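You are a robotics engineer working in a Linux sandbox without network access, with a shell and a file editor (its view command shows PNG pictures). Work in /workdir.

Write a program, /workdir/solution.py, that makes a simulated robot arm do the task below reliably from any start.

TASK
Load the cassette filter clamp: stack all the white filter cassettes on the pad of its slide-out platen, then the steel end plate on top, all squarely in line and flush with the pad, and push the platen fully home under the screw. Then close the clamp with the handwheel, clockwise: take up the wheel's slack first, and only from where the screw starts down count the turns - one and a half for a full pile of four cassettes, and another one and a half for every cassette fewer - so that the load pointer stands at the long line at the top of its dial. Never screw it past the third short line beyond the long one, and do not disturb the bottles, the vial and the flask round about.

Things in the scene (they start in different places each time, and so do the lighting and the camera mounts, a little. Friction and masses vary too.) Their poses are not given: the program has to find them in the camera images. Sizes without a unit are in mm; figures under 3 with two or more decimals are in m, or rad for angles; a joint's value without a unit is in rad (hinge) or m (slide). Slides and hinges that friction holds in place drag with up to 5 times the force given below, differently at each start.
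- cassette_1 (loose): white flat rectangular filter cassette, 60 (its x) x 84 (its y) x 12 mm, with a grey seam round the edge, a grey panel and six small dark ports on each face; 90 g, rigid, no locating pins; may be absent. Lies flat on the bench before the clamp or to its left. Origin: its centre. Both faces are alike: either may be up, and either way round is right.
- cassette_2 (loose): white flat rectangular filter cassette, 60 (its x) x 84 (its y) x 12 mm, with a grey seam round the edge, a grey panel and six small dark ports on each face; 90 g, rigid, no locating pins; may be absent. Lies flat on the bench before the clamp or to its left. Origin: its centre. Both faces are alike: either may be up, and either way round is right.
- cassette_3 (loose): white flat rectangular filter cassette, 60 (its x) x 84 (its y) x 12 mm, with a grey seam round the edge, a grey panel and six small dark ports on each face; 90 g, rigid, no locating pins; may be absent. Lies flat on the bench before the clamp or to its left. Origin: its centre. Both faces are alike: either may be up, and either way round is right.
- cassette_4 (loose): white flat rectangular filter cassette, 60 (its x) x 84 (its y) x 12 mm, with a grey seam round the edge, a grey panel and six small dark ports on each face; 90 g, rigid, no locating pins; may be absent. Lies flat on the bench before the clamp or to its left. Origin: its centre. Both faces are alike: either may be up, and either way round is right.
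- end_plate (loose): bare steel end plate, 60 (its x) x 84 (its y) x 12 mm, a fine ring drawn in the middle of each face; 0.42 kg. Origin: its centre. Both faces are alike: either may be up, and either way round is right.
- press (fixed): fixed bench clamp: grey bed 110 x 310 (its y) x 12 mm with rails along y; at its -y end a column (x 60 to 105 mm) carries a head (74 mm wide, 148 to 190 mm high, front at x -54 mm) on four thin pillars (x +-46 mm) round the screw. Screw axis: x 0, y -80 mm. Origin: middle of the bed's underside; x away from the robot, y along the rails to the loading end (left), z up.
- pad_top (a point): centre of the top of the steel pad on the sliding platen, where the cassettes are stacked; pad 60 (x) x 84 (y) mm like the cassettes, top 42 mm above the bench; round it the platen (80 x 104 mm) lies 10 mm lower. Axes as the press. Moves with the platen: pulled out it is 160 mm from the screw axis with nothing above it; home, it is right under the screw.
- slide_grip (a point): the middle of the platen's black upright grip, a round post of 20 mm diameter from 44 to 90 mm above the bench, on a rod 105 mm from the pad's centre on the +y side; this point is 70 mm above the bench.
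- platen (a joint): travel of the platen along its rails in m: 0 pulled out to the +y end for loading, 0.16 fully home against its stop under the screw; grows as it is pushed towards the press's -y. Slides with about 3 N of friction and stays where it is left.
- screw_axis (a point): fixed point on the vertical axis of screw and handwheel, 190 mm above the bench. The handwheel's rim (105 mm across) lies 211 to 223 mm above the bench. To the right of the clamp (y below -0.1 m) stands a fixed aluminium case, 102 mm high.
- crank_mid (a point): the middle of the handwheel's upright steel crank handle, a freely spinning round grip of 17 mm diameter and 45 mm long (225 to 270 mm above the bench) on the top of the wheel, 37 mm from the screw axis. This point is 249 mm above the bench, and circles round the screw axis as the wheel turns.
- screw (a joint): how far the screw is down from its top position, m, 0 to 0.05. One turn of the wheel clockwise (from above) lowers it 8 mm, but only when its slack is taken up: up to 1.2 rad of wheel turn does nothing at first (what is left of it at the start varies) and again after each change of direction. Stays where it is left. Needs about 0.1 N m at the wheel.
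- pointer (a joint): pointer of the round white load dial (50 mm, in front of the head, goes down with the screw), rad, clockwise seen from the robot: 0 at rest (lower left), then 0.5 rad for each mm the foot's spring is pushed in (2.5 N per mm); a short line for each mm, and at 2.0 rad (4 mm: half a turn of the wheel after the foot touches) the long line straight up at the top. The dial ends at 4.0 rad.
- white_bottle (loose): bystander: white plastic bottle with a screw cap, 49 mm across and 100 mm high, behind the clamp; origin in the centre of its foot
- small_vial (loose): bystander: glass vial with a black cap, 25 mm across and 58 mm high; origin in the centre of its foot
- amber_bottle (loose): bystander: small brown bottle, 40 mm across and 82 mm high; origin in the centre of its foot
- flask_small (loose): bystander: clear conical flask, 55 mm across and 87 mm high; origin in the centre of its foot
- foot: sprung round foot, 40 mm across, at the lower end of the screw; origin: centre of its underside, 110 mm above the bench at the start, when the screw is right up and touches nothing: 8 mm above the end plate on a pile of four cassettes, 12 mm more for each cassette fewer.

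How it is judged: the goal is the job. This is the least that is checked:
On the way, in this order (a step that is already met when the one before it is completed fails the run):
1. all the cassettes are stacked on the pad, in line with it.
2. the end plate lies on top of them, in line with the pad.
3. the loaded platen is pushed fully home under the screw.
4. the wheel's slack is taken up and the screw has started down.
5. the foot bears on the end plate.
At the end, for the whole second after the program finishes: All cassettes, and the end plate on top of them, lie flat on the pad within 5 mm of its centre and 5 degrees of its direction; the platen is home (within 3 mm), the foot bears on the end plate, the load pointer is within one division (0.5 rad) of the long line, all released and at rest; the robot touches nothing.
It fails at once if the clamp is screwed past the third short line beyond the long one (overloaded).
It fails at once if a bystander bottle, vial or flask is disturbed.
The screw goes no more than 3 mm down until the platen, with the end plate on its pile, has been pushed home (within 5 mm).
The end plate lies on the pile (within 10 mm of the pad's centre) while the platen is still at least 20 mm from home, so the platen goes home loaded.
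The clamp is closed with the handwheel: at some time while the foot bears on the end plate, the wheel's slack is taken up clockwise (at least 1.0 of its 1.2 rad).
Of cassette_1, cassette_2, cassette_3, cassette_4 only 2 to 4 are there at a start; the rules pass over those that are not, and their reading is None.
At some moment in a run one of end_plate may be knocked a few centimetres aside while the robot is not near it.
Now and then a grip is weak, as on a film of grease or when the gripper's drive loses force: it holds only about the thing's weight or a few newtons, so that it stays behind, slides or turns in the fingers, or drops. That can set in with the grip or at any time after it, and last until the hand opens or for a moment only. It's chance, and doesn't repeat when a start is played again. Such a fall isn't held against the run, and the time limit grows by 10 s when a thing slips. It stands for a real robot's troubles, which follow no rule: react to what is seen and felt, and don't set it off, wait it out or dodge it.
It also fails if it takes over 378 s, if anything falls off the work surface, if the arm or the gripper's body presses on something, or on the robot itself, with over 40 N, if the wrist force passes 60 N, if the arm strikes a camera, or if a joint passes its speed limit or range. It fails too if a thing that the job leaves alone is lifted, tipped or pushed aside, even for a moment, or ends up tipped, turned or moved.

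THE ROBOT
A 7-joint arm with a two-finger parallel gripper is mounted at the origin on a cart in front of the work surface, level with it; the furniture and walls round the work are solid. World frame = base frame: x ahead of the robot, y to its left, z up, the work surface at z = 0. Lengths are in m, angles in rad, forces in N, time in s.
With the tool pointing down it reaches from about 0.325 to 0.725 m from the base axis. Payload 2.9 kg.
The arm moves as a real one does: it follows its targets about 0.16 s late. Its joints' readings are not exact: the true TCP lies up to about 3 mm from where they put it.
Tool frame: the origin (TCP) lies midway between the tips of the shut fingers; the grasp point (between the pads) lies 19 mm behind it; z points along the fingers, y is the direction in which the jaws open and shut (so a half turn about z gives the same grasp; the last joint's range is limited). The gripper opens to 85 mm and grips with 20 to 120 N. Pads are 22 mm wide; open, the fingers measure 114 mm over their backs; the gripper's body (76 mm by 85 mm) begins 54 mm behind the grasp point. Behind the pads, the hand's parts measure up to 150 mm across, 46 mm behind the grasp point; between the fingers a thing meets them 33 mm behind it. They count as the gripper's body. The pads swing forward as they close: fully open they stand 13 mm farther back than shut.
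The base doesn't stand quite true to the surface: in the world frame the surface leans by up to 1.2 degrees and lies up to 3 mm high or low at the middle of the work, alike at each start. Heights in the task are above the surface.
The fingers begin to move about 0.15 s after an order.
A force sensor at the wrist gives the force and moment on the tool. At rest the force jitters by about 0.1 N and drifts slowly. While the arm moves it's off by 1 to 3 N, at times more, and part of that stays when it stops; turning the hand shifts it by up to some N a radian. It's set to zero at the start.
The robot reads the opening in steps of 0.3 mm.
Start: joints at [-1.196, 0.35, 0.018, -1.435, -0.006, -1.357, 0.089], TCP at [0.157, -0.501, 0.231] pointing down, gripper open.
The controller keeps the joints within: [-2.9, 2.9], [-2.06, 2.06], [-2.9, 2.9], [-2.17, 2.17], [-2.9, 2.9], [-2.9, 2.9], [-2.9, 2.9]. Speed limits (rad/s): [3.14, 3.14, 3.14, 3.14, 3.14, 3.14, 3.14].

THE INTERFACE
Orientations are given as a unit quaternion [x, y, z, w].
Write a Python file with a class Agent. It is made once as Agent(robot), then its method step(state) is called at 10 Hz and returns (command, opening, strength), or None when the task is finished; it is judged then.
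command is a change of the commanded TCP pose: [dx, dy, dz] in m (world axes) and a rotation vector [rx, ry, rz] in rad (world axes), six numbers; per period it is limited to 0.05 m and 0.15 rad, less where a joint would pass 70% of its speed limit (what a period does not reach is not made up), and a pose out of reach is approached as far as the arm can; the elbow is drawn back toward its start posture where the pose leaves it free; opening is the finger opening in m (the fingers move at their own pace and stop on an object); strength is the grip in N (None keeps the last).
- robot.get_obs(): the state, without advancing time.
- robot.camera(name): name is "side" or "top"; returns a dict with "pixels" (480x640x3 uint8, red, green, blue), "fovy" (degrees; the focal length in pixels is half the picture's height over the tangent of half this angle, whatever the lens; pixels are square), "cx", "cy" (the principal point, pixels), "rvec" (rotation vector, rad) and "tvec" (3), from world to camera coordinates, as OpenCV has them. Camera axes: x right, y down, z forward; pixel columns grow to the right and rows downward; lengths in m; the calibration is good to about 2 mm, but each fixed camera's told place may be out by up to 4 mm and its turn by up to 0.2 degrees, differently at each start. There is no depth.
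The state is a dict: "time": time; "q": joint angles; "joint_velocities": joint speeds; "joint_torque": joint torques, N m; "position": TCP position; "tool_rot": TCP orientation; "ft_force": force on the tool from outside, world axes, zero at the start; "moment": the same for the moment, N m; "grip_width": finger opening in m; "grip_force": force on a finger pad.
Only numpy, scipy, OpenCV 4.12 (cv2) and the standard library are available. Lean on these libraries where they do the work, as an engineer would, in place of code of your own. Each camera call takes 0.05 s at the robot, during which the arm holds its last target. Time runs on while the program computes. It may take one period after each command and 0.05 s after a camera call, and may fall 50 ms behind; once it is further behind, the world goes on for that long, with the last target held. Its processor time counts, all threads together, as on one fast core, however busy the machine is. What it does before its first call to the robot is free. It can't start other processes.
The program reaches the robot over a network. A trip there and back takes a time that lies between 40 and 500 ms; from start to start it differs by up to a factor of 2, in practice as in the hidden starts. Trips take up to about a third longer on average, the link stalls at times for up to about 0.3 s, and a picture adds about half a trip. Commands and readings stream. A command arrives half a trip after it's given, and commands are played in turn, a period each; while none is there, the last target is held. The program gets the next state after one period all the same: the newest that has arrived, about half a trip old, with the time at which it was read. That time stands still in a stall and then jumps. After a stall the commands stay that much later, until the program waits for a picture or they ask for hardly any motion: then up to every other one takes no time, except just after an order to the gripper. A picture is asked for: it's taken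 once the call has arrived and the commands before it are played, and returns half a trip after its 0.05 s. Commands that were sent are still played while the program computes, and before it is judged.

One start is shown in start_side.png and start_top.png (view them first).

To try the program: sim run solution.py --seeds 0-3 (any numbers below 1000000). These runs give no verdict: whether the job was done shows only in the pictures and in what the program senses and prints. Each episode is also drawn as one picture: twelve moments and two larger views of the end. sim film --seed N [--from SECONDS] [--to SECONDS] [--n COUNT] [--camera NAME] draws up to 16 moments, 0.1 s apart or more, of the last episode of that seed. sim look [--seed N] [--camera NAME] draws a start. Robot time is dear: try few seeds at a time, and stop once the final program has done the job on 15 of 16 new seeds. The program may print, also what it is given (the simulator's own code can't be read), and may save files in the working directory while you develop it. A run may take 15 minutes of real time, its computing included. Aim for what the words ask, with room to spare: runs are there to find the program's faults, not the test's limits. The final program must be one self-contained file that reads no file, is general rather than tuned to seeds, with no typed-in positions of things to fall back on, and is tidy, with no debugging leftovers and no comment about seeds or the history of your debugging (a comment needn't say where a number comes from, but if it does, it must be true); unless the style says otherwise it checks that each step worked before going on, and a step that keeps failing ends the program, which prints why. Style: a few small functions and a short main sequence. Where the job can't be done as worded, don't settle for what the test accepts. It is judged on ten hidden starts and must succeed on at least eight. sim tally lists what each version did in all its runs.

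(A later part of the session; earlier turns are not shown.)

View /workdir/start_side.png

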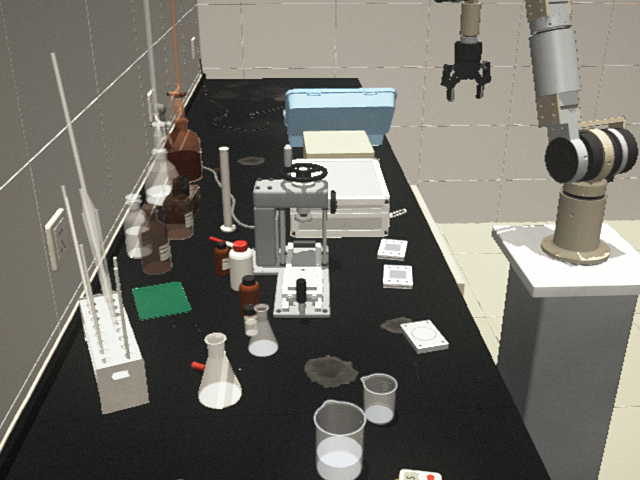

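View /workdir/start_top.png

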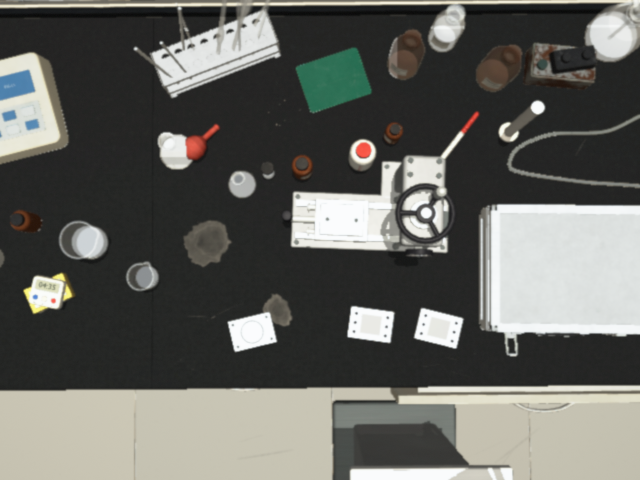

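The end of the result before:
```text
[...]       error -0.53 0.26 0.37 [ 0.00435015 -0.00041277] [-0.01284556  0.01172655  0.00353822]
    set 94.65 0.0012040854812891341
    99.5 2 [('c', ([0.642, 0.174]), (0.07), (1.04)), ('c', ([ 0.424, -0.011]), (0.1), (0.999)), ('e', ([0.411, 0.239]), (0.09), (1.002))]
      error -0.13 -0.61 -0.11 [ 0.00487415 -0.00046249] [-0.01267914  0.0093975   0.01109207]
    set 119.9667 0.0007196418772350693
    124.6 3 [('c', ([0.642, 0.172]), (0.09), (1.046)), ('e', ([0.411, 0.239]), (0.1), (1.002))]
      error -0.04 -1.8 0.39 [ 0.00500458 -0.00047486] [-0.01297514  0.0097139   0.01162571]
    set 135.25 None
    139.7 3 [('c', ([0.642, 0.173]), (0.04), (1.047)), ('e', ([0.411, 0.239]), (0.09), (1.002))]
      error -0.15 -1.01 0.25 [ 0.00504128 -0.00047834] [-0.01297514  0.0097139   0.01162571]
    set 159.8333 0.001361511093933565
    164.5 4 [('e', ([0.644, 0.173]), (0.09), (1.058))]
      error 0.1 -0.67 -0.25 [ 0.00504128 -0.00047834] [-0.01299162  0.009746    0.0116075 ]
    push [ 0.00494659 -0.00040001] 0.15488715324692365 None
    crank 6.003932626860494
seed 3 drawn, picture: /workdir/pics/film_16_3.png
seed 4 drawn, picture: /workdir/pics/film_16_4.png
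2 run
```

```bash
cd /workdir; cat > lg.py <<'E'
import pickle,sys,numpy as np
np.set_printoptions(suppress=True,precision=2,linewidth=220,floatmode='fixed')
L,P=pickle.load(open(sys.argv[1],'rb'));a,b=float(sys.argv[2]),float(sys.argv[3]);k=int(sys.argv[4]) if len(sys.argv)>4 else 1
for l in [l for l in L if a<=l['time']<=b][::k]: print('%.2f'%l['time'],l['tag'][-28:],l['position']*1e3,(l['target']-l['position'])*1e3,'%.2f'%l['yaw'],l['ft_force'],l['moment'],'%.1f %.0f'%(l['grip_width']*1e3,l['grip_force']))
E
python3 lg.py data/run_9876091989.pkl 97 120 2;python3 lg.py data/run_9876341213.pkl 129 136 2; python3 lg.py data/run_9876091989.pkl 24 40 3
```

View /workdir/pics/film_16_3.png

```text
97.01 push_home/rise/move [607.80 275.45 137.44] [  1.31   1.25 -50.45] 1.60 [0.68 0.15 0.43] [ 0.02 -0.04  0.01] 0.0 0
97.23 push_home/rise/move [610.55 278.85 121.80] [ -1.45  -2.15 -56.01] 1.60 [-0.58  0.62  0.27] [ 0.02 -0.01 -0.00] 0.0 0
97.42 push_home/feel/settle [609.96 276.89  95.35] [ -0.86  -0.19 -32.89] 1.60 [-0.21  0.19  0.00] [0.03 0.00 0.00] 0.0 0
97.59 push_home/feel/settle [609.46 276.47  75.59] [ -0.35   0.23 -13.13] 1.60 [ 0.10  0.36 -0.04] [ 0.02 -0.00  0.02] 0.0 0
97.80 push_home/feel/pause [609.08 276.63  64.41] [ 0.02  0.07 -1.95] 1.60 [ 0.45  0.11 -0.24] [-0.00 -0.02  0.01] 0.0 0
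98.02 push_home/feel/pause [609.10 276.73  62.91] [-0.00 -0.03 -0.45] 1.60 [ 0.12  0.01 -0.01] [-0.00 -0.00 -0.00] 0.0 0
98.21 push_home/feel [608.95 276.71  62.61] [ 0.17 -1.01 -0.16] 1.60 [ 0.35 -0.08 -0.05] [ 0.00  0.01 -0.01] 0.0 0
98.42 push_home/feel [608.74 276.63  62.34] [ 0.42 -1.79  0.10] 1.60 [ 0.33 -0.06 -0.17] [ 0.01  0.01 -0.01] 0.0 0
98.62 push_home/feel [608.91 276.07  62.35] [ 0.26 -1.78  0.08] 1.60 [ 0.27  0.00 -0.18] [-0.01  0.00  0.01] 0.0 0
98.82 push_home/feel [608.84 275.41  62.00] [ 0.35 -1.76  0.43] 1.60 [ 0.09 -0.21 -0.46] [ 0.00  0.01 -0.01] 0.0 0
99.02 push_home/feel [608.71 274.77  61.74] [ 0.50 -1.80  0.68] 1.60 [ 0.18 -0.15 -0.15] [-0.01 -0.01 -0.01] 0.0 0
99.20 push_home/feel [608.70 274.27  61.54] [ 0.52 -1.80  0.87] 1.60 [ 0.19  0.07 -0.19] [ 0.01 -0.01  0.01] 0.0 0
99.42 push_home/feel [608.53 273.61  61.20] [ 0.70 -1.80  1.21] 1.60 [0.17 0.17 0.00] [ 0.01 -0.01  0.02] 0.0 0
99.60 push_home/feel [608.47 273.16  61.00] [ 0.78 -1.80  1.40] 1.60 [ 0.07  0.17 -0.03] [-0.01 -0.00 -0.00] 0.0 0
99.78 push_home/feel [608.39 272.68  60.79] [ 0.88 -1.80  1.61] 1.60 [ 0.14 -0.06  0.10] [-0.00  0.01 -0.00] 0.0 0
100.03 push_home/feel [608.54 271.71  61.06] [ 0.75 -1.64  1.33] 1.60 [-0.24 -0.06 -0.07] [ 0.01 -0.00 -0.01] 0.0 0
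100.22 push_home/feel [608.99 271.04  62.04] [ 0.32 -1.80  0.34] 1.60 [-0.09  0.09  0.15] [ 0.01 -0.00 -0.00] 0.0 0
100.38 push_home/feel [609.06 270.65  62.29] [ 0.25 -1.80  0.08] 1.60 [-0.14  0.32  0.16] [0.02 0.01 0.01] 0.0 0
100.62 push_home/feel [609.12 269.56  62.41] [ 0.23 -1.70 -0.05] 1.60 [-0.23  0.19 -0.13] [ 0.00 -0.00 -0.01] 0.0 0
100.83 push_home/feel [609.13 269.06  62.38] [ 0.23 -1.80 -0.02] 1.60 [-0.15  0.24 -0.15] [ 0.01 -0.01  0.01] 0.0 0
100.97 push_home/feel [609.12 268.51  62.40] [ 0.26 -1.79 -0.05] 1.60 [-0.23 -0.06 -0.06] [ 0.02 -0.00 -0.01] 0.0 0
101.21 push_home/feel [609.19 267.52  62.38] [ 0.22 -1.80 -0.05] 1.60 [-0.03  0.20 -0.20] [ 0.02 -0.00  0.01] 0.0 0
101.41 push_home/feel [609.17 267.00  62.39] [ 0.24 -1.79 -0.06] 1.60 [ 0.06  0.22 -0.06] [ 0.00 -0.01  0.00] 0.0 0
101.60 push_home/feel [609.17 266.26  62.35] [ 0.27 -1.78 -0.03] 1.60 [-0.09  0.32 -0.16] [ 0.05 -0.01  0.01] 0.0 0
101.82 push_home/feel [609.16 266.17  62.40] [ 0.28 -1.79 -0.08] 1.60 [ 0.46  1.37 -0.17] [ 0.23 -0.06  0.00] 0.0 1
102.03 push_home/move [609.07 266.14  62.40] [ 0.33 -0.35 -0.06] 1.61 [ 0.98  2.59 -0.40] [ 0.48 -0.13  0.01] 0.0 1
102.17 push_home/move [609.12 266.09  62.43] [ 0.35 -3.09 -0.12] 1.60 [ 1.28  3.64 -0.51] [ 0.69 -0.22 -0.00] 0.0 2
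102.42 push_home/move [609.14 266.08  62.45] [ 0.47 -8.31 -0.21] 1.60 [ 1.46  4.62 -0.88] [ 0.83 -0.25  0.03] 0.0 2
102.62 push_home/move [609.17 266.00  62.43] [  0.62 -15.51  -0.26] 1.60 [ 1.25  5.90 -0.99] [ 1.08 -0.22  0.02] 0.0 3
102.83 push_home/move [609.07 265.97  62.51] [  0.95 -24.46  -0.44] 1.60 [ 4.09 11.43 -1.80] [ 2.10 -0.71  0.06] 0.0 5
103.02 push_home/move [609.09 263.01  62.53] [  1.19 -31.79  -0.58] 1.61 [ 5.09 13.30 -2.31] [ 2.37 -0.94  0.08] 0.0 6
103.21 push_home/move [609.26 255.17  62.45] [  1.31 -35.17  -0.63] 1.61 [ 5.11 13.02 -2.47] [ 2.34 -0.89  0.07] 0.0 6
103.42 push_home/move [609.45 244.90  62.31] [  1.41 -36.69  -0.62] 1.61 [ 4.97 13.29 -2.27] [ 2.37 -0.80  0.07] 0.0 6
103.62 push_home/move [609.65 234.21  62.17] [  1.52 -37.97  -0.62] 1.61 [ 3.78 12.95 -1.72] [ 2.36 -0.76  0.07] 0.0 6
103.83 push_home/move [609.84 222.86  62.01] [  1.62 -38.41  -0.59] 1.61 [ 3.81 13.01 -2.05] [ 2.36 -0.66  0.07] 0.0 6
104.02 push_home/move [610.06 211.58  61.89] [  1.69 -38.36  -0.59] 1.61 [ 3.07 13.30 -1.25] [ 2.36 -0.58  0.06] 0.0 6
104.22 push_home/move [610.28 199.85  61.71] [  1.73 -36.91  -0.53] 1.61 [ 3.55 12.61 -1.17] [ 2.36 -0.51  0.04] 0.0 6
104.43 push_home/move [610.49 187.52  61.58] [  1.74 -33.56  -0.50] 1.61 [ 2.66 13.09 -1.25] [ 2.35 -0.41  0.05] 0.0 6
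104.62 push_home/move [610.70 177.32  61.46] [  1.73 -30.65  -0.46] 1.61 [ 1.58 12.33 -1.09] [ 2.33 -0.34  0.06] 0.0 6
104.83 push_home/move [610.88 167.83  61.30] [  1.68 -26.38  -0.36] 1.61 [ 1.44 13.07 -0.71] [ 2.30 -0.27  0.03] 0.0 6
105.03 push_home/move [611.01 159.80  61.21] [  1.61 -21.15  -0.30] 1.61 [ 1.39 12.72 -0.33] [ 2.27 -0.21  0.02] 0.0 6
105.22 push_home/feel/settle [611.13 153.83  61.13] [  1.50 -15.55  -0.23] 1.61 [ 1.27 12.20 -0.11] [ 2.25 -0.14  0.03] 0.0 6
105.42 push_home/feel/settle [611.22 149.73  61.11] [  1.42 -11.44  -0.20] 1.61 [ 0.89 12.38 -0.21] [ 2.23 -0.13  0.02] 0.0 6
105.62 push_home/feel/settle [611.25 148.33  61.06] [  1.39 -10.04  -0.16] 1.61 [ 0.82 12.16 -0.26] [ 2.20 -0.14  0.02] 0.0 6
105.83 push_home/feel/settle [611.25 148.14  61.08] [ 1.38 -9.86 -0.17] 1.61 [ 0.97 12.21 -0.34] [ 2.21 -0.14  0.03] 0.0 6
106.03 push_home/feel/settle [611.25 148.07  61.05] [ 1.38 -9.78 -0.15] 1.61 [ 0.90 12.22 -0.26] [ 2.24 -0.15  0.01] 0.0 6
106.22 push_home/feel/settle [611.25 148.01  61.06] [ 1.39 -9.73 -0.16] 1.61 [ 0.92 12.11 -0.16] [ 2.22 -0.13  0.04] 0.0 6
106.42 push_home/feel/settle [611.26 147.95  61.06] [ 1.38 -9.67 -0.16] 1.61 [ 0.96 12.05 -0.32] [ 2.21 -0.14  0.02] 0.0 6
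106.60 push_home/feel/settle [611.25 147.94  61.05] [ 1.38 -9.66 -0.15] 1.61 [ 0.79 12.15 -0.28] [ 2.21 -0.13  0.03] 0.0 6
106.83 push_home/feel/settle [611.25 147.87  61.05] [ 1.38 -9.59 -0.15] 1.61 [ 0.96 12.04 -0.33] [ 2.21 -0.14  0.03] 0.0 6
107.01 push_home/feel/settle [611.28 147.85  61.07] [ 1.35 -9.57 -0.17] 1.61 [ 0.87 12.05 -0.26] [ 2.22 -0.15  0.03] 0.0 6
107.19 push_home/feel/settle [611.27 147.82  61.07] [ 1.37 -9.53 -0.16] 1.61 [ 0.87 12.14 -0.36] [ 2.22 -0.16  0.03] 0.0 6
107.42 push_home/feel/pause [611.26 147.81  61.05] [ 1.37 -9.52 -0.14] 1.61 [ 0.93 12.10 -0.33] [ 2.22 -0.13  0.03] 0.0 6
107.59 push_home/feel [611.26 147.74  61.07] [ 1.16 -1.77 -0.08] 1.61 [ 1.05 12.16 -0.29] [ 2.22 -0.15  0.03] 0.0 6
107.83 push_home/feel [611.24 147.73  61.05] [ 1.18 -1.77 -0.06] 1.61 [ 1.05 12.05 -0.40] [ 2.21 -0.14  0.04] 0.0 6
107.99 push_home/feel [611.26 147.73  61.04] [ 1.17 -1.77 -0.04] 1.60 [ 1.39 11.43 -0.77] [ 2.12 -0.25  0.03] 0.0 6
108.22 push_home/feel [611.27 147.81  61.09] [ 1.15 -1.77 -0.09] 1.60 [ 3.65  6.46 -2.18] [ 1.21 -0.63  0.05] 0.0 3
108.42 push_home/feel [611.28 147.79  61.07] [ 1.14 -1.77 -0.08] 1.60 [ 3.74  6.35 -2.05] [ 1.21 -0.65  0.04] 0.0 3
108.62 push_home/feel [611.26 147.80  61.06] [ 1.16 -1.77 -0.07] 1.60 [ 3.78  6.35 -2.06] [ 1.20 -0.66  0.05] 0.0 3
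108.78 push_home/feel [611.27 147.82  61.05] [ 1.15 -1.77 -0.06] 1.60 [ 3.69  6.37 -2.05] [ 1.22 -0.64  0.06] 0.0 3
108.97 push_home/feel [611.28 147.83  61.08] [ 1.14 -1.77 -0.09] 1.60 [ 3.83  6.48 -2.10] [ 1.21 -0.66  0.06] 0.0 3
109.20 push_home/feel [611.27 147.81  61.06] [ 1.15 -1.77 -0.07] 1.60 [ 3.82  6.41 -2.10] [ 1.20 -0.66  0.05] 0.0 3
109.42 push_home/feel [611.25 147.84  61.06] [ 1.17 -1.77 -0.06] 1.60 [ 3.68  6.32 -2.12] [ 1.21 -0.66  0.04] 0.0 3
109.61 push_home/feel [611.26 147.77  61.06] [ 1.16 -1.77 -0.07] 1.60 [ 3.74  6.46 -2.15] [ 1.22 -0.66  0.04] 0.0 3
109.79 push_home/feel [611.27 147.82  61.06] [ 1.15 -1.77 -0.07] 1.60 [ 3.74  6.45 -2.16] [ 1.20 -0.64  0.05] 0.0 3
110.01 push_home/feel [611.30 147.80  61.08] [ 1.12 -1.77 -0.09] 1.60 [ 3.75  6.34 -2.05] [ 1.22 -0.66  0.04] 0.0 3
110.18 push_home/feel [611.27 147.80  61.09] [ 1.15 -1.77 -0.10] 1.60 [ 3.75  6.39 -2.08] [ 1.21 -0.67  0.04] 0.0 3
110.42 push_home/feel [611.27 147.81  61.07] [ 1.15 -1.77 -0.08] 1.60 [ 3.83  6.40 -2.25] [ 1.21 -0.67  0.05] 0.0 3
110.62 push_home/feel [611.28 147.84  61.08] [ 1.14 -1.77 -0.09] 1.60 [ 3.76  6.31 -2.17] [ 1.21 -0.66  0.04] 0.0 3
110.83 push_home/feel [611.28 147.79  61.07] [ 1.15 -1.77 -0.08] 1.60 [ 3.77  6.38 -2.18] [ 1.21 -0.65  0.05] 0.0 3
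111.03 push_home/feel [611.26 147.83  61.07] [ 1.16 -1.77 -0.08] 1.60 [ 3.82  6.30 -2.15] [ 1.22 -0.66  0.05] 0.0 3
111.20 push_home/feel [611.29 147.78  61.09] [ 1.13 -1.77 -0.10] 1.60 [ 3.80  6.38 -2.18] [ 1.20 -0.65  0.05] 0.0 3
111.41 push_home/feel [611.24 147.80  61.05] [ 1.18 -1.77 -0.06] 1.60 [ 3.69  6.32 -2.10] [ 1.20 -0.68  0.05] 0.0 3
111.62 push_home/feel [611.29 147.80  61.09] [ 1.13 -1.77 -0.09] 1.60 [ 3.70  6.33 -2.20] [ 1.21 -0.65  0.04] 0.0 3
111.83 push_home/feel [611.30 147.83  61.08] [ 1.12 -1.77 -0.08] 1.60 [ 3.81  6.30 -2.06] [ 1.22 -0.65  0.05] 0.0 3
112.03 push_home/feel [611.28 147.82  61.09] [ 1.14 -1.77 -0.09] 1.60 [ 3.67  6.48 -2.18] [ 1.21 -0.66  0.03] 0.0 3
112.22 push_home/feel [611.26 147.75  61.04] [ 1.16 -1.77 -0.04] 1.60 [ 3.82  6.42 -2.21] [ 1.21 -0.66  0.04] 0.0 3
112.34 push_home/feel [611.28 147.85  61.08] [ 1.14 -1.77 -0.09] 1.60 [ 3.70  6.41 -2.11] [ 1.21 -0.66  0.06] 0.0 3
112.63 push_home/feel [611.27 147.80  61.07] [ 1.15 -1.77 -0.08] 1.60 [ 3.76  6.42 -2.15] [ 1.21 -0.66  0.04] 0.0 3
112.83 push_home/feel [611.29 147.80  61.08] [ 1.13 -1.77 -0.09] 1.60 [ 3.71  6.36 -2.11] [ 1.20 -0.66  0.04] 0.0 3
113.02 push_home/feel [611.28 147.80  61.07] [ 1.14 -1.77 -0.08] 1.60 [ 3.76  6.33 -2.24] [ 1.20 -0.65  0.04] 0.0 3
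113.19 push_home/feel [611.27 147.81  61.06] [ 1.15 -1.77 -0.07] 1.60 [ 3.79  6.34 -2.23] [ 1.21 -0.65  0.05] 0.0 3
113.38 push_home/feel [611.29 147.81  61.10] [ 1.13 -1.77 -0.11] 1.60 [ 3.74  6.44 -2.15] [ 1.22 -0.66  0.05] 0.0 3
113.62 push_home/feel [611.31 147.79  61.08] [ 1.11 -1.77 -0.09] 1.60 [ 3.77  6.43 -2.13] [ 1.20 -0.65  0.05] 0.0 3
113.83 push_home/feel [611.26 147.82  61.06] [ 1.16 -1.77 -0.07] 1.60 [ 3.70  6.39 -2.20] [ 1.20 -0.65  0.05] 0.0 3
114.02 push_home/feel [611.30 147.83  61.09] [ 1.12 -1.77 -0.10] 1.60 [ 3.71  6.52 -2.25] [ 1.20 -0.66  0.05] 0.0 3
114.22 push_home/feel [611.27 147.79  61.05] [ 1.15 -1.77 -0.06] 1.60 [ 3.75  6.39 -2.24] [ 1.21 -0.64  0.05] 0.0 3
114.42 push_home/feel [611.28 147.80  61.07] [ 1.14 -1.77 -0.08] 1.60 [ 3.72  6.36 -2.28] [ 1.20 -0.65  0.05] 0.0 3
114.62 push_home/feel [611.29 147.82  61.09] [ 1.13 -1.77 -0.09] 1.60 [ 3.69  6.47 -2.28] [ 1.20 -0.65  0.04] 0.0 3
114.78 push_home/feel [611.29 147.81  61.09] [ 1.13 -1.77 -0.10] 1.60 [ 3.72  6.36 -2.36] [ 1.21 -0.67  0.03] 0.0 3
114.84 push_home/feel [611.28 147.80  61.07] [ 1.14 -1.77 -0.08] 1.60 [ 3.74  6.35 -2.31] [ 1.21 -0.68  0.04] 0.0 3
115.22 push_home/feel [611.29 147.80  61.07] [ 1.13 -1.77 -0.07] 1.60 [ 3.81  6.44 -2.23] [ 1.21 -0.67  0.06] 0.0 3
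115.42 push_home/feel [611.29 147.82  61.10] [ 1.13 -1.77 -0.10] 1.60 [ 3.86  6.43 -2.27] [ 1.20 -0.67  0.05] 0.0 3
115.62 push_home/feel [611.26 147.85  61.04] [ 1.16 -1.77 -0.04] 1.60 [ 3.90  6.40 -2.16] [ 1.22 -0.66  0.05] 0.0 3
115.82 push_home/feel [611.28 147.81  61.09] [ 1.14 -1.77 -0.09] 1.60 [ 3.74  6.45 -2.20] [ 1.22 -0.66  0.06] 0.0 3
116.02 push_home/feel [611.30 147.80  61.11] [ 1.13 -1.77 -0.11] 1.60 [ 3.87  6.37 -2.29] [ 1.21 -0.65  0.04] 0.0 3
116.21 push_home/feel [611.26 147.80  61.07] [ 1.16 -1.77 -0.07] 1.60 [ 3.84  6.36 -2.20] [ 1.21 -0.66  0.05] 0.0 3
116.42 push_home/feel [611.26 147.83  61.07] [ 1.16 -1.77 -0.07] 1.60 [ 3.75  6.36 -2.16] [ 1.22 -0.66  0.05] 0.0 3
116.62 push_home/feel [611.27 147.80  61.09] [ 1.15 -1.77 -0.09] 1.60 [ 3.71  6.54 -2.24] [ 1.21 -0.65  0.05] 0.0 3
116.83 push_home/feel [611.27 147.81  61.07] [ 1.15 -1.77 -0.08] 1.60 [ 3.74  6.47 -2.27] [ 1.21 -0.65  0.04] 0.0 3
117.02 push_home/feel [611.28 147.81  61.09] [ 1.14 -1.77 -0.09] 1.60 [ 3.88  6.49 -2.22] [ 1.20 -0.66  0.06] 0.0 3
117.22 push_home/feel [611.26 147.80  61.07] [ 1.16 -1.77 -0.07] 1.60 [ 3.93  6.44 -2.33] [ 1.21 -0.66  0.06] 0.0 3
117.42 push_home/feel [611.26 147.82  61.08] [ 1.16 -1.77 -0.08] 1.60 [ 3.83  6.46 -2.16] [ 1.21 -0.66  0.05] 0.0 3
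117.61 push_home/feel [611.29 147.85  61.08] [ 1.13 -1.77 -0.09] 1.60 [ 3.90  6.45 -2.27] [ 1.21 -0.67  0.05] 0.0 3
117.82 push_home/feel [611.27 147.79  61.06] [ 1.15 -1.77 -0.07] 1.60 [ 3.73  6.35 -2.25] [ 1.21 -0.67  0.05] 0.0 3
117.96 push_home/feel [611.28 147.78  61.06] [ 1.15 -1.77 -0.07] 1.60 [ 3.93  6.48 -2.19] [ 1.20 -0.65  0.06] 0.0 3
118.22 push_home/feel [611.24 147.81  61.04] [ 1.18 -1.77 -0.05] 1.60 [ 3.89  6.51 -2.26] [ 1.22 -0.66  0.04] 0.0 3
118.42 push_home/feel [611.28 147.81  61.05] [ 1.14 -1.77 -0.06] 1.60 [ 3.77  6.45 -2.12] [ 1.20 -0.66  0.05] 0.0 3
118.62 push_home/feel [611.28 147.82  61.08] [ 1.14 -1.77 -0.08] 1.60 [ 3.82  6.49 -2.20] [ 1.20 -0.66  0.03] 0.0 3
118.81 push_home/feel [611.29 147.81  61.08] [ 1.13 -1.77 -0.09] 1.60 [ 3.90  6.43 -2.16] [ 1.21 -0.65  0.06] 0.0 3
119.00 push_home/move [611.29 147.82  61.08] [ 0.86  8.22 -0.08] 1.60 [ 3.83  6.49 -2.15] [ 1.20 -0.66  0.04] 0.0 3
119.18 push_home/move [611.27 147.81  61.08] [ 0.60 18.22 -0.08] 1.60 [ 3.84  6.49 -2.22] [ 1.22 -0.66  0.05] 0.0 3
119.36 push_home/rise/move [611.09 147.88  61.12] [ 0.78 18.16 12.22] 1.59 [ 2.59  3.56 -1.37] [ 0.70 -0.47  0.05] 0.0 2
119.60 push_home/rise/move [612.70 154.27  63.84] [-0.84 11.77 36.66] 1.59 [ 0.48  0.02 -0.15] [-0.01 -0.02 -0.01] 0.0 0
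119.83 push_home/rise/move [611.16 165.61  63.88] [ 0.71  0.43 63.78] 1.60 [ 0.38  0.35 -0.48] [0.06 0.00 0.01] 0.0 0
119.99 push_home/rise/move [609.77 165.92  70.32] [ 2.09  0.12 69.68] 1.60 [-0.15  0.18 -1.32] [ 0.01  0.01 -0.01] 0.0 0
129.03 stack/straighten/settle [642.03 172.29  60.41] [-0.11  0.61 -2.12] 1.48 [ 0.54  0.09 -0.20] [ 0.01 -0.02  0.01] 84.9 0
129.24 ack/straighten/fingers/pause [642.03 172.74  58.81] [-0.11  0.16 -0.52] 1.48 [0.83 0.17 0.15] [ 0.00 -0.02  0.01] 84.9 0
129.45 ack/straighten/fingers/pause [641.91 172.86  58.50] [ 0.02  0.04 -0.20] 1.48 [0.60 0.21 0.24] [ 0.02 -0.02  0.00] 84.9 0
129.64 ack/straighten/fingers/pause [641.83 172.85  58.40] [ 0.10  0.05 -0.10] 1.48 [0.77 0.35 0.09] [ 0.01 -0.04  0.02] 82.6 0
129.85 ack/straighten/fingers/pause [641.96 172.95  59.17] [-0.03 -0.05 -0.87] 1.48 [0.18 0.37 1.89] [ 0.02 -0.00  0.02] 57.6 88
130.03 ack/straighten/fingers/pause [641.87 172.92  59.00] [ 0.06 -0.02 -0.70] 1.48 [0.44 0.48 8.78] [ 0.05 -0.00 -0.08] 57.6 89
130.25 ack/straighten/fingers/pause [641.66 173.04  58.05] [ 0.27 -0.14  0.24] 1.48 [ 0.73 -0.02  0.18] [-0.00 -0.05 -0.00] 60.0 2
130.45 stack/straighten/rise/move [641.64 172.81  58.04] [0.29 0.09 2.01] 1.48 [0.65 0.20 0.27] [ 0.03 -0.01  0.00] 60.0 2
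130.65 /straighten/set_on_pile/move [641.65 172.72  58.07] [0.37 1.08 3.73] 1.48 [0.74 0.06 0.08] [ 0.00 -0.04  0.02] 60.0 2
130.82 hten/set_on_pile/feel/settle [641.68 172.69  58.09] [0.46 2.00 3.71] 1.48 [ 0.82 -0.16  0.14] [-0.03 -0.06 -0.01] 60.0 2
131.04 hten/set_on_pile/feel/settle [640.21 172.60  58.10] [1.93 2.09 3.69] 1.48 [ 1.22 -0.13  0.33] [-0.05 -0.12 -0.00] 60.0 3
131.22 hten/set_on_pile/feel/settle [640.52 174.40  59.43] [1.61 0.29 2.36] 1.48 [ 0.47 -0.28  0.05] [-0.01  0.02 -0.01] 60.0 2
131.43 ghten/set_on_pile/feel/pause [641.35 174.49  60.32] [0.78 0.20 1.48] 1.48 [ 0.40 -0.11 -0.01] [ 0.01  0.01 -0.01] 60.0 2
131.63 /straighten/set_on_pile/feel [641.60 174.57  60.55] [0.54 0.12 0.75] 1.48 [ 0.47 -0.18 -0.07] [-0.00  0.00 -0.00] 60.0 2
131.82 /straighten/set_on_pile/feel [641.71 174.54  60.65] [ 0.43  0.15 -0.35] 1.48 [ 0.32 -0.22  0.17] [-0.00  0.02  0.00] 60.0 2
132.03 /straighten/set_on_pile/feel [641.70 174.59  60.67] [ 0.44  0.10 -1.37] 1.48 [ 0.50 -0.01  0.04] [ 0.01 -0.00 -0.00] 60.0 2
132.23 /straighten/set_on_pile/feel [641.71 174.57  60.69] [ 0.42  0.12 -1.80] 1.48 [ 0.56 -0.04  0.05] [ 0.03  0.01 -0.00] 60.0 2
132.45 /straighten/set_on_pile/feel [642.31 174.55  60.74] [-0.18  0.14 -1.80] 1.48 [ 0.33 -0.12  0.28] [-0.00  0.04 -0.01] 60.0 2
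132.65 /straighten/set_on_pile/feel [643.02 174.85  60.68] [-0.89 -0.16 -1.80] 1.48 [ 0.30 -0.03  0.40] [-0.02  0.01  0.02] 60.0 2
132.85 /straighten/set_on_pile/feel [643.06 174.99  60.71] [-0.93 -0.30 -1.80] 1.48 [ 0.38 -0.14  0.41] [-0.01  0.03  0.01] 60.0 2
133.05 /straighten/set_on_pile/feel [643.07 175.01  60.32] [-0.94 -0.32 -1.80] 1.48 [0.76 0.20 0.45] [ 0.01 -0.04 -0.00] 60.0 2
133.25 /straighten/set_on_pile/feel [642.75 175.19  60.00] [-0.62 -0.50 -1.80] 1.48 [1.09 0.11 0.49] [-0.00 -0.11  0.01] 60.0 2
133.43 /straighten/set_on_pile/feel [642.54 175.16  59.84] [-0.40 -0.47 -1.80] 1.48 [0.96 0.04 0.57] [ 0.01 -0.10  0.01] 60.0 2
133.61 /straighten/set_on_pile/feel [642.36 175.03  59.69] [-0.23 -0.34 -1.80] 1.48 [0.94 0.39 0.46] [ 0.05 -0.08  0.02] 60.0 2
133.76 /straighten/set_on_pile/feel [642.28 174.78  59.62] [-0.15 -0.09 -1.80] 1.48 [0.97 0.22 0.39] [ 0.03 -0.08  0.01] 60.0 2
134.05 /straighten/set_on_pile/feel [642.08 174.70  58.94] [ 0.06 -0.01 -1.66] 1.48 [1.14 0.03 0.28] [-0.00 -0.13  0.00] 60.0 2
134.22 /straighten/set_on_pile/feel [642.08 174.73  58.25] [ 0.05 -0.04 -1.80] 1.48 [0.60 0.02 0.45] [ 0.01 -0.03  0.01] 60.0 2
134.44 /straighten/set_on_pile/feel [642.03 174.77  57.81] [ 0.10 -0.08 -1.80] 1.48 [0.96 0.08 0.53] [-0.01 -0.07 -0.00] 60.0 2
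134.62 /straighten/set_on_pile/feel [641.94 174.75  57.00] [ 0.19 -0.06 -1.76] 1.48 [ 1.26 -0.02  0.62] [ 0.01 -0.12  0.00] 60.0 2
134.85 /straighten/set_on_pile/feel [641.93 174.39  56.26] [ 0.20  0.30 -1.80] 1.48 [ 0.85 -0.02  0.46] [-0.01 -0.05  0.02] 60.0 2
135.03 /straighten/set_on_pile/feel [641.93 174.52  55.82] [ 0.20  0.17 -1.80] 1.48 [ 0.64 -0.01  0.22] [ 0.01 -0.02  0.01] 60.0 2
135.25 en/set_on_pile/fingers/pause [641.95 174.81  54.91] [ 0.18 -0.12 -1.38] 1.48 [0.84 0.06 0.41] [-0.01 -0.06 -0.01] 60.0 2
135.43 en/set_on_pile/fingers/pause [641.97 174.89  54.24] [ 0.16 -0.20 -0.72] 1.48 [0.75 0.01 0.48] [-0.00 -0.07  0.01] 60.0 2
135.62 en/set_on_pile/fingers/pause [641.94 174.61  53.61] [ 0.19  0.08 -0.08] 1.48 [ 0.72  0.04 -0.17] [ 0.00 -0.03  0.03] 63.6 0
135.83 en/set_on_pile/fingers/pause [641.88 174.60  53.51] [0.26 0.09 0.01] 1.48 [0.74 0.14 0.04] [ 0.02 -0.02  0.00] 76.0 0
24.06 stack/pick_from_bench/feel [415.07 228.02  -5.42] [ 0.19 -0.01 -1.80] 1.58 [ 0.13  0.03 -0.22] [-0.00  0.01  0.00] 84.9 0
24.38 stack/pick_from_bench/feel [415.08 228.02  -6.55] [ 0.18 -0.01 -1.80] 1.58 [ 0.08  0.03 -0.15] [ 0.00 -0.00  0.00] 84.9 0
24.63 stack/pick_from_bench/feel [415.04 228.04  -7.49] [ 0.21 -0.03 -1.80] 1.58 [-0.00 -0.10 -0.22] [-0.01 -0.01 -0.02] 84.9 0
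24.98 stack/pick_from_bench/feel [415.08 228.04  -8.62] [ 0.17 -0.03 -1.80] 1.58 [ 0.07  0.08 -0.26] [-0.01 -0.02 -0.00] 84.9 0
25.27 stack/pick_from_bench/feel [415.08 228.03  -9.74] [ 0.17 -0.02 -1.80] 1.58 [ 0.09  0.07 -0.29] [-0.00 -0.01 -0.00] 84.9 0
25.55 stack/pick_from_bench/feel [415.07 228.06 -10.74] [ 0.18 -0.05 -1.80] 1.58 [ 0.01  0.08 -0.16] [ 0.01 -0.01 -0.01] 84.9 0
25.88 stack/pick_from_bench/feel [415.07 228.03 -11.97] [ 0.19 -0.02 -1.73] 1.58 [-0.07 -0.10 -0.11] [ 0.00 -0.01  0.01] 84.9 0
26.13 stack/pick_from_bench/feel [415.06 228.03 -12.81] [ 0.19 -0.02 -1.80] 1.58 [ 0.07  0.16 -0.17] [ 0.00 -0.00  0.00] 84.9 0
26.47 stack/pick_from_bench/feel [415.07 228.05 -14.04] [ 0.19 -0.04 -1.80] 1.58 [ 0.07  0.10 -0.20] [-0.00  0.00  0.01] 84.9 0
26.76 stack/pick_from_bench/feel [415.05 228.05 -15.12] [ 0.20 -0.03 -1.80] 1.58 [ 0.13 -0.09 -0.39] [-0.01  0.00  0.00] 84.9 0
27.04 stack/pick_from_bench/feel [415.07 228.05 -16.15] [ 0.19 -0.04 -1.80] 1.58 [ 0.15 -0.21 -0.27] [ 0.00 -0.00 -0.01] 84.9 0
27.36 stack/pick_from_bench/feel [415.06 228.02 -17.35] [ 0.20 -0.01 -1.80] 1.58 [ 0.05 -0.33 -0.39] [-0.00 -0.01 -0.00] 84.9 0
27.67 stack/pick_from_bench/feel [415.06 228.03 -18.44] [ 0.19 -0.02 -1.80] 1.58 [-0.06 -0.45 -0.38] [ 0.00 -0.00 -0.00] 84.9 0
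27.93 stack/pick_from_bench/feel [415.13 228.03 -19.15] [ 0.12 -0.02  0.00] 1.58 [-0.90 -0.70  3.64] [-0.00 -0.03 -0.00] 84.9 2
28.26 stack/pick_from_bench/move [415.16 228.03 -19.23] [ 0.05 -0.01  9.58] 1.58 [-3.18 -0.97 10.42] [-0.04  0.04 -0.01] 84.9 5
28.54 stack/pick_from_bench/settle [415.06 227.97 -18.88] [0.15 0.05 9.22] 1.58 [ 0.09 -0.35 -0.77] [ 0.00 -0.01  0.00] 84.9 0
28.87 stack/pick_from_bench/settle [414.85 227.95 -11.09] [0.36 0.07 1.44] 1.58 [-0.02  0.09 -0.43] [ 0.00  0.00 -0.00] 84.9 0
29.14 ick_from_bench/fingers/pause [415.00 228.06  -9.83] [ 0.21 -0.04  0.18] 1.58 [ 0.14 -0.13 -0.28] [0.01 0.00 0.01] 84.9 0
29.45 ick_from_bench/fingers/pause [415.03 228.05  -9.66] [ 0.18 -0.02  0.01] 1.58 [ 0.06 -0.02 -0.04] [-0.00 -0.01  0.01] 84.3 0
29.73 ick_from_bench/fingers/pause [415.84 228.55  -8.51] [-0.63 -0.53 -1.14] 1.58 [ 0.02 -0.40 -0.31] [-0.04  0.02  0.00] 57.6 89
30.05 ick_from_bench/fingers/pause [415.82 228.80  -8.66] [-0.61 -0.78 -0.99] 1.58 [ 0.11 -0.18 -0.90] [-0.01  0.01 -0.01] 59.7 16
30.36 tack/carry_to_pile/rise/move [415.96 228.59  -8.56] [-0.75 -0.56  1.51] 1.58 [ 0.28 -0.19 -0.86] [ 0.00 -0.02  0.00] 59.7 16
30.67 tack/carry_to_pile/rise/move [415.81 228.66  -8.58] [-0.60 -0.64 21.34] 1.58 [ 0.12 -0.15 -1.02] [-0.00 -0.01  0.00] 59.7 16
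30.95 stack/carry_to_pile/move [412.04 226.13  -2.66] [10.72 -8.03 18.02] 1.58 [-0.47 -0.34 -1.22] [-0.00  0.04  0.01] 59.7 16
31.27 stack/carry_to_pile/move [414.72 227.73  13.62] [ 36.78 -47.43   1.74] 1.58 [-0.46  0.58 -1.11] [0.04 0.02 0.01] 59.7 16
31.52 stack/carry_to_pile/move [430.48 209.83  17.67] [ 49.76 -67.33  -2.31] 1.59 [-0.06  1.26 -1.18] [0.00 0.02 0.01] 59.7 16
31.84 tack/carry_to_pile/rise/move [462.93 167.20  18.73] [ 24.85 -34.63  -0.29] 1.59 [ 0.48 -0.15 -1.97] [-0.01 -0.02  0.01] 59.7 16
32.14 tack/carry_to_pile/rise/move [485.82 131.44  17.45] [ 1.97  1.14 24.43] 1.59 [ 0.42 -2.27 -0.67] [-0.13 -0.02 -0.00] 59.7 16
32.44 rry_to_pile/set_on_pile/move [485.91 132.02  23.49] [14.87  0.92 21.47] 1.60 [-0.36 -0.23 -1.26] [-0.01 -0.00  0.00] 59.7 16
32.77 rry_to_pile/set_on_pile/move [488.95 134.79  43.25] [61.30 -0.48  1.71] 1.60 [-0.21 -0.19 -1.36] [-0.01  0.00 -0.00] 59.7 16
33.06 rry_to_pile/set_on_pile/move [518.58 135.78  48.23] [81.14 -0.08 -3.26] 1.60 [-0.04 -0.50 -0.58] [0.01 0.03 0.01] 59.7 16
33.36 pile/set_on_pile/feel/settle [570.53 137.03  48.39] [42.18 -0.97 -3.43] 1.60 [ 0.11 -1.34 -0.52] [-0.01 -0.01 -0.00] 59.7 16
33.67 pile/set_on_pile/feel/settle [608.21 137.41  48.05] [ 4.50 -1.35 -3.09] 1.60 [ 0.98  0.16 -1.37] [ 0.01 -0.05  0.01] 59.7 16
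33.96 _pile/set_on_pile/feel/pause [612.32 136.66  45.75] [ 0.39 -0.60 -0.78] 1.60 [ 0.13 -0.15 -1.10] [ 0.02 -0.02 -0.01] 59.7 16
34.27 rry_to_pile/set_on_pile/feel [612.60 136.34  45.19] [ 0.11 -0.29 -1.22] 1.60 [ 0.35 -0.12 -1.02] [0.00 0.01 0.01] 59.7 16
34.53 rry_to_pile/set_on_pile/feel [612.93 136.20  45.12] [-0.22 -0.14 -1.80] 1.60 [ 0.30  0.16 -1.11] [ 0.01 -0.00  0.00] 59.7 16
34.87 rry_to_pile/set_on_pile/feel [613.34 136.27  44.78] [-0.63 -0.21 -1.80] 1.60 [ 0.09 -0.13 -1.22] [ 0.01 -0.00  0.01] 59.7 16
35.15 rry_to_pile/set_on_pile/feel [613.05 136.22  43.72] [-0.34 -0.16 -1.62] 1.60 [ 0.12 -0.07 -0.93] [ 0.01 -0.02  0.01] 59.7 16
35.44 rry_to_pile/set_on_pile/feel [612.60 136.10  42.85] [ 0.11 -0.04 -1.80] 1.60 [-0.11 -0.04 -1.04] [ 0.02 -0.01 -0.00] 59.7 16
35.77 rry_to_pile/set_on_pile/feel [612.52 136.04  41.60] [ 0.19  0.02 -1.43] 1.60 [ 0.19 -0.27 -0.81] [-0.01 -0.01  0.02] 59.7 16
36.05 rry_to_pile/set_on_pile/feel [612.52 136.06  40.83] [ 0.19  0.00 -1.80] 1.60 [ 0.19 -0.26 -1.00] [-0.02  0.01 -0.00] 59.7 16
36.36 rry_to_pile/set_on_pile/feel [612.53 136.08  39.66] [ 0.18 -0.02 -1.80] 1.60 [-0.05 -0.10 -0.96] [-0.01 -0.01  0.01] 59.7 16
36.66 rry_to_pile/set_on_pile/feel [612.51 136.07  38.68] [ 0.20 -0.02 -1.80] 1.60 [-0.20  0.01 -0.80] [0.01 0.00 0.01] 59.7 16
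36.94 rry_to_pile/set_on_pile/feel [612.53 136.09  37.55] [ 0.19 -0.03 -1.80] 1.60 [ 0.16 -0.24 -0.93] [-0.00 -0.00  0.00] 59.7 16
37.25 rry_to_pile/set_on_pile/feel [612.53 136.08  36.51] [ 0.19 -0.02 -1.80] 1.60 [ 0.16 -0.02 -0.88] [-0.00 -0.01  0.01] 59.7 16
37.56 rry_to_pile/set_on_pile/feel [612.54 136.10  35.66] [ 0.17 -0.05 -1.80] 1.60 [ 0.31 -0.06 -0.77] [ 0.02 -0.02 -0.01] 59.7 16
37.87 rry_to_pile/set_on_pile/feel [612.53 136.06  34.46] [ 0.18 -0.00 -1.79] 1.60 [ 0.01 -0.18 -0.81] [ 0.01  0.00 -0.00] 59.7 16
38.16 rry_to_pile/set_on_pile/feel [612.67 136.09  33.94] [ 0.04 -0.03 -1.80] 1.60 [-0.52 -0.25  0.99] [-0.01  0.02 -0.02] 59.7 16
38.42 rry_to_pile/set_on_pile/feel [612.65 136.09  32.91] [ 0.06 -0.03 -1.80] 1.60 [-0.29 -0.41  1.60] [-0.00 -0.01 -0.01] 59.7 16
38.76 rry_to_pile/set_on_pile/feel [612.65 136.05  31.88] [0.06 0.01 0.00] 1.60 [-0.14 -0.42  2.31] [-0.01 -0.04 -0.00] 59.7 16
39.06 le/set_on_pile/fingers/pause [613.17 136.03  31.64] [-0.45  0.02  0.24] 1.60 [-0.51 -0.34  6.06] [ 0.01 -0.07  0.01] 59.7 16
39.38 le/set_on_pile/fingers/pause [612.48 136.17  30.85] [ 0.23 -0.11  1.03] 1.60 [-0.15  0.12  0.20] [ 0.01 -0.00 -0.00] 72.5 0
39.67 le/set_on_pile/fingers/pause [612.34 136.11  30.71] [ 0.37 -0.06  1.17] 1.60 [-0.01 -0.07 -0.17] [ 0.02 -0.00  0.01] 76.0 0
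39.93 stack/look/rise/move [611.98 136.06  30.80] [ 0.74  0.00 26.52] 1.60 [-0.12 -0.22  0.20] [ 0.01 -0.00  0.01] 76.0 0
```

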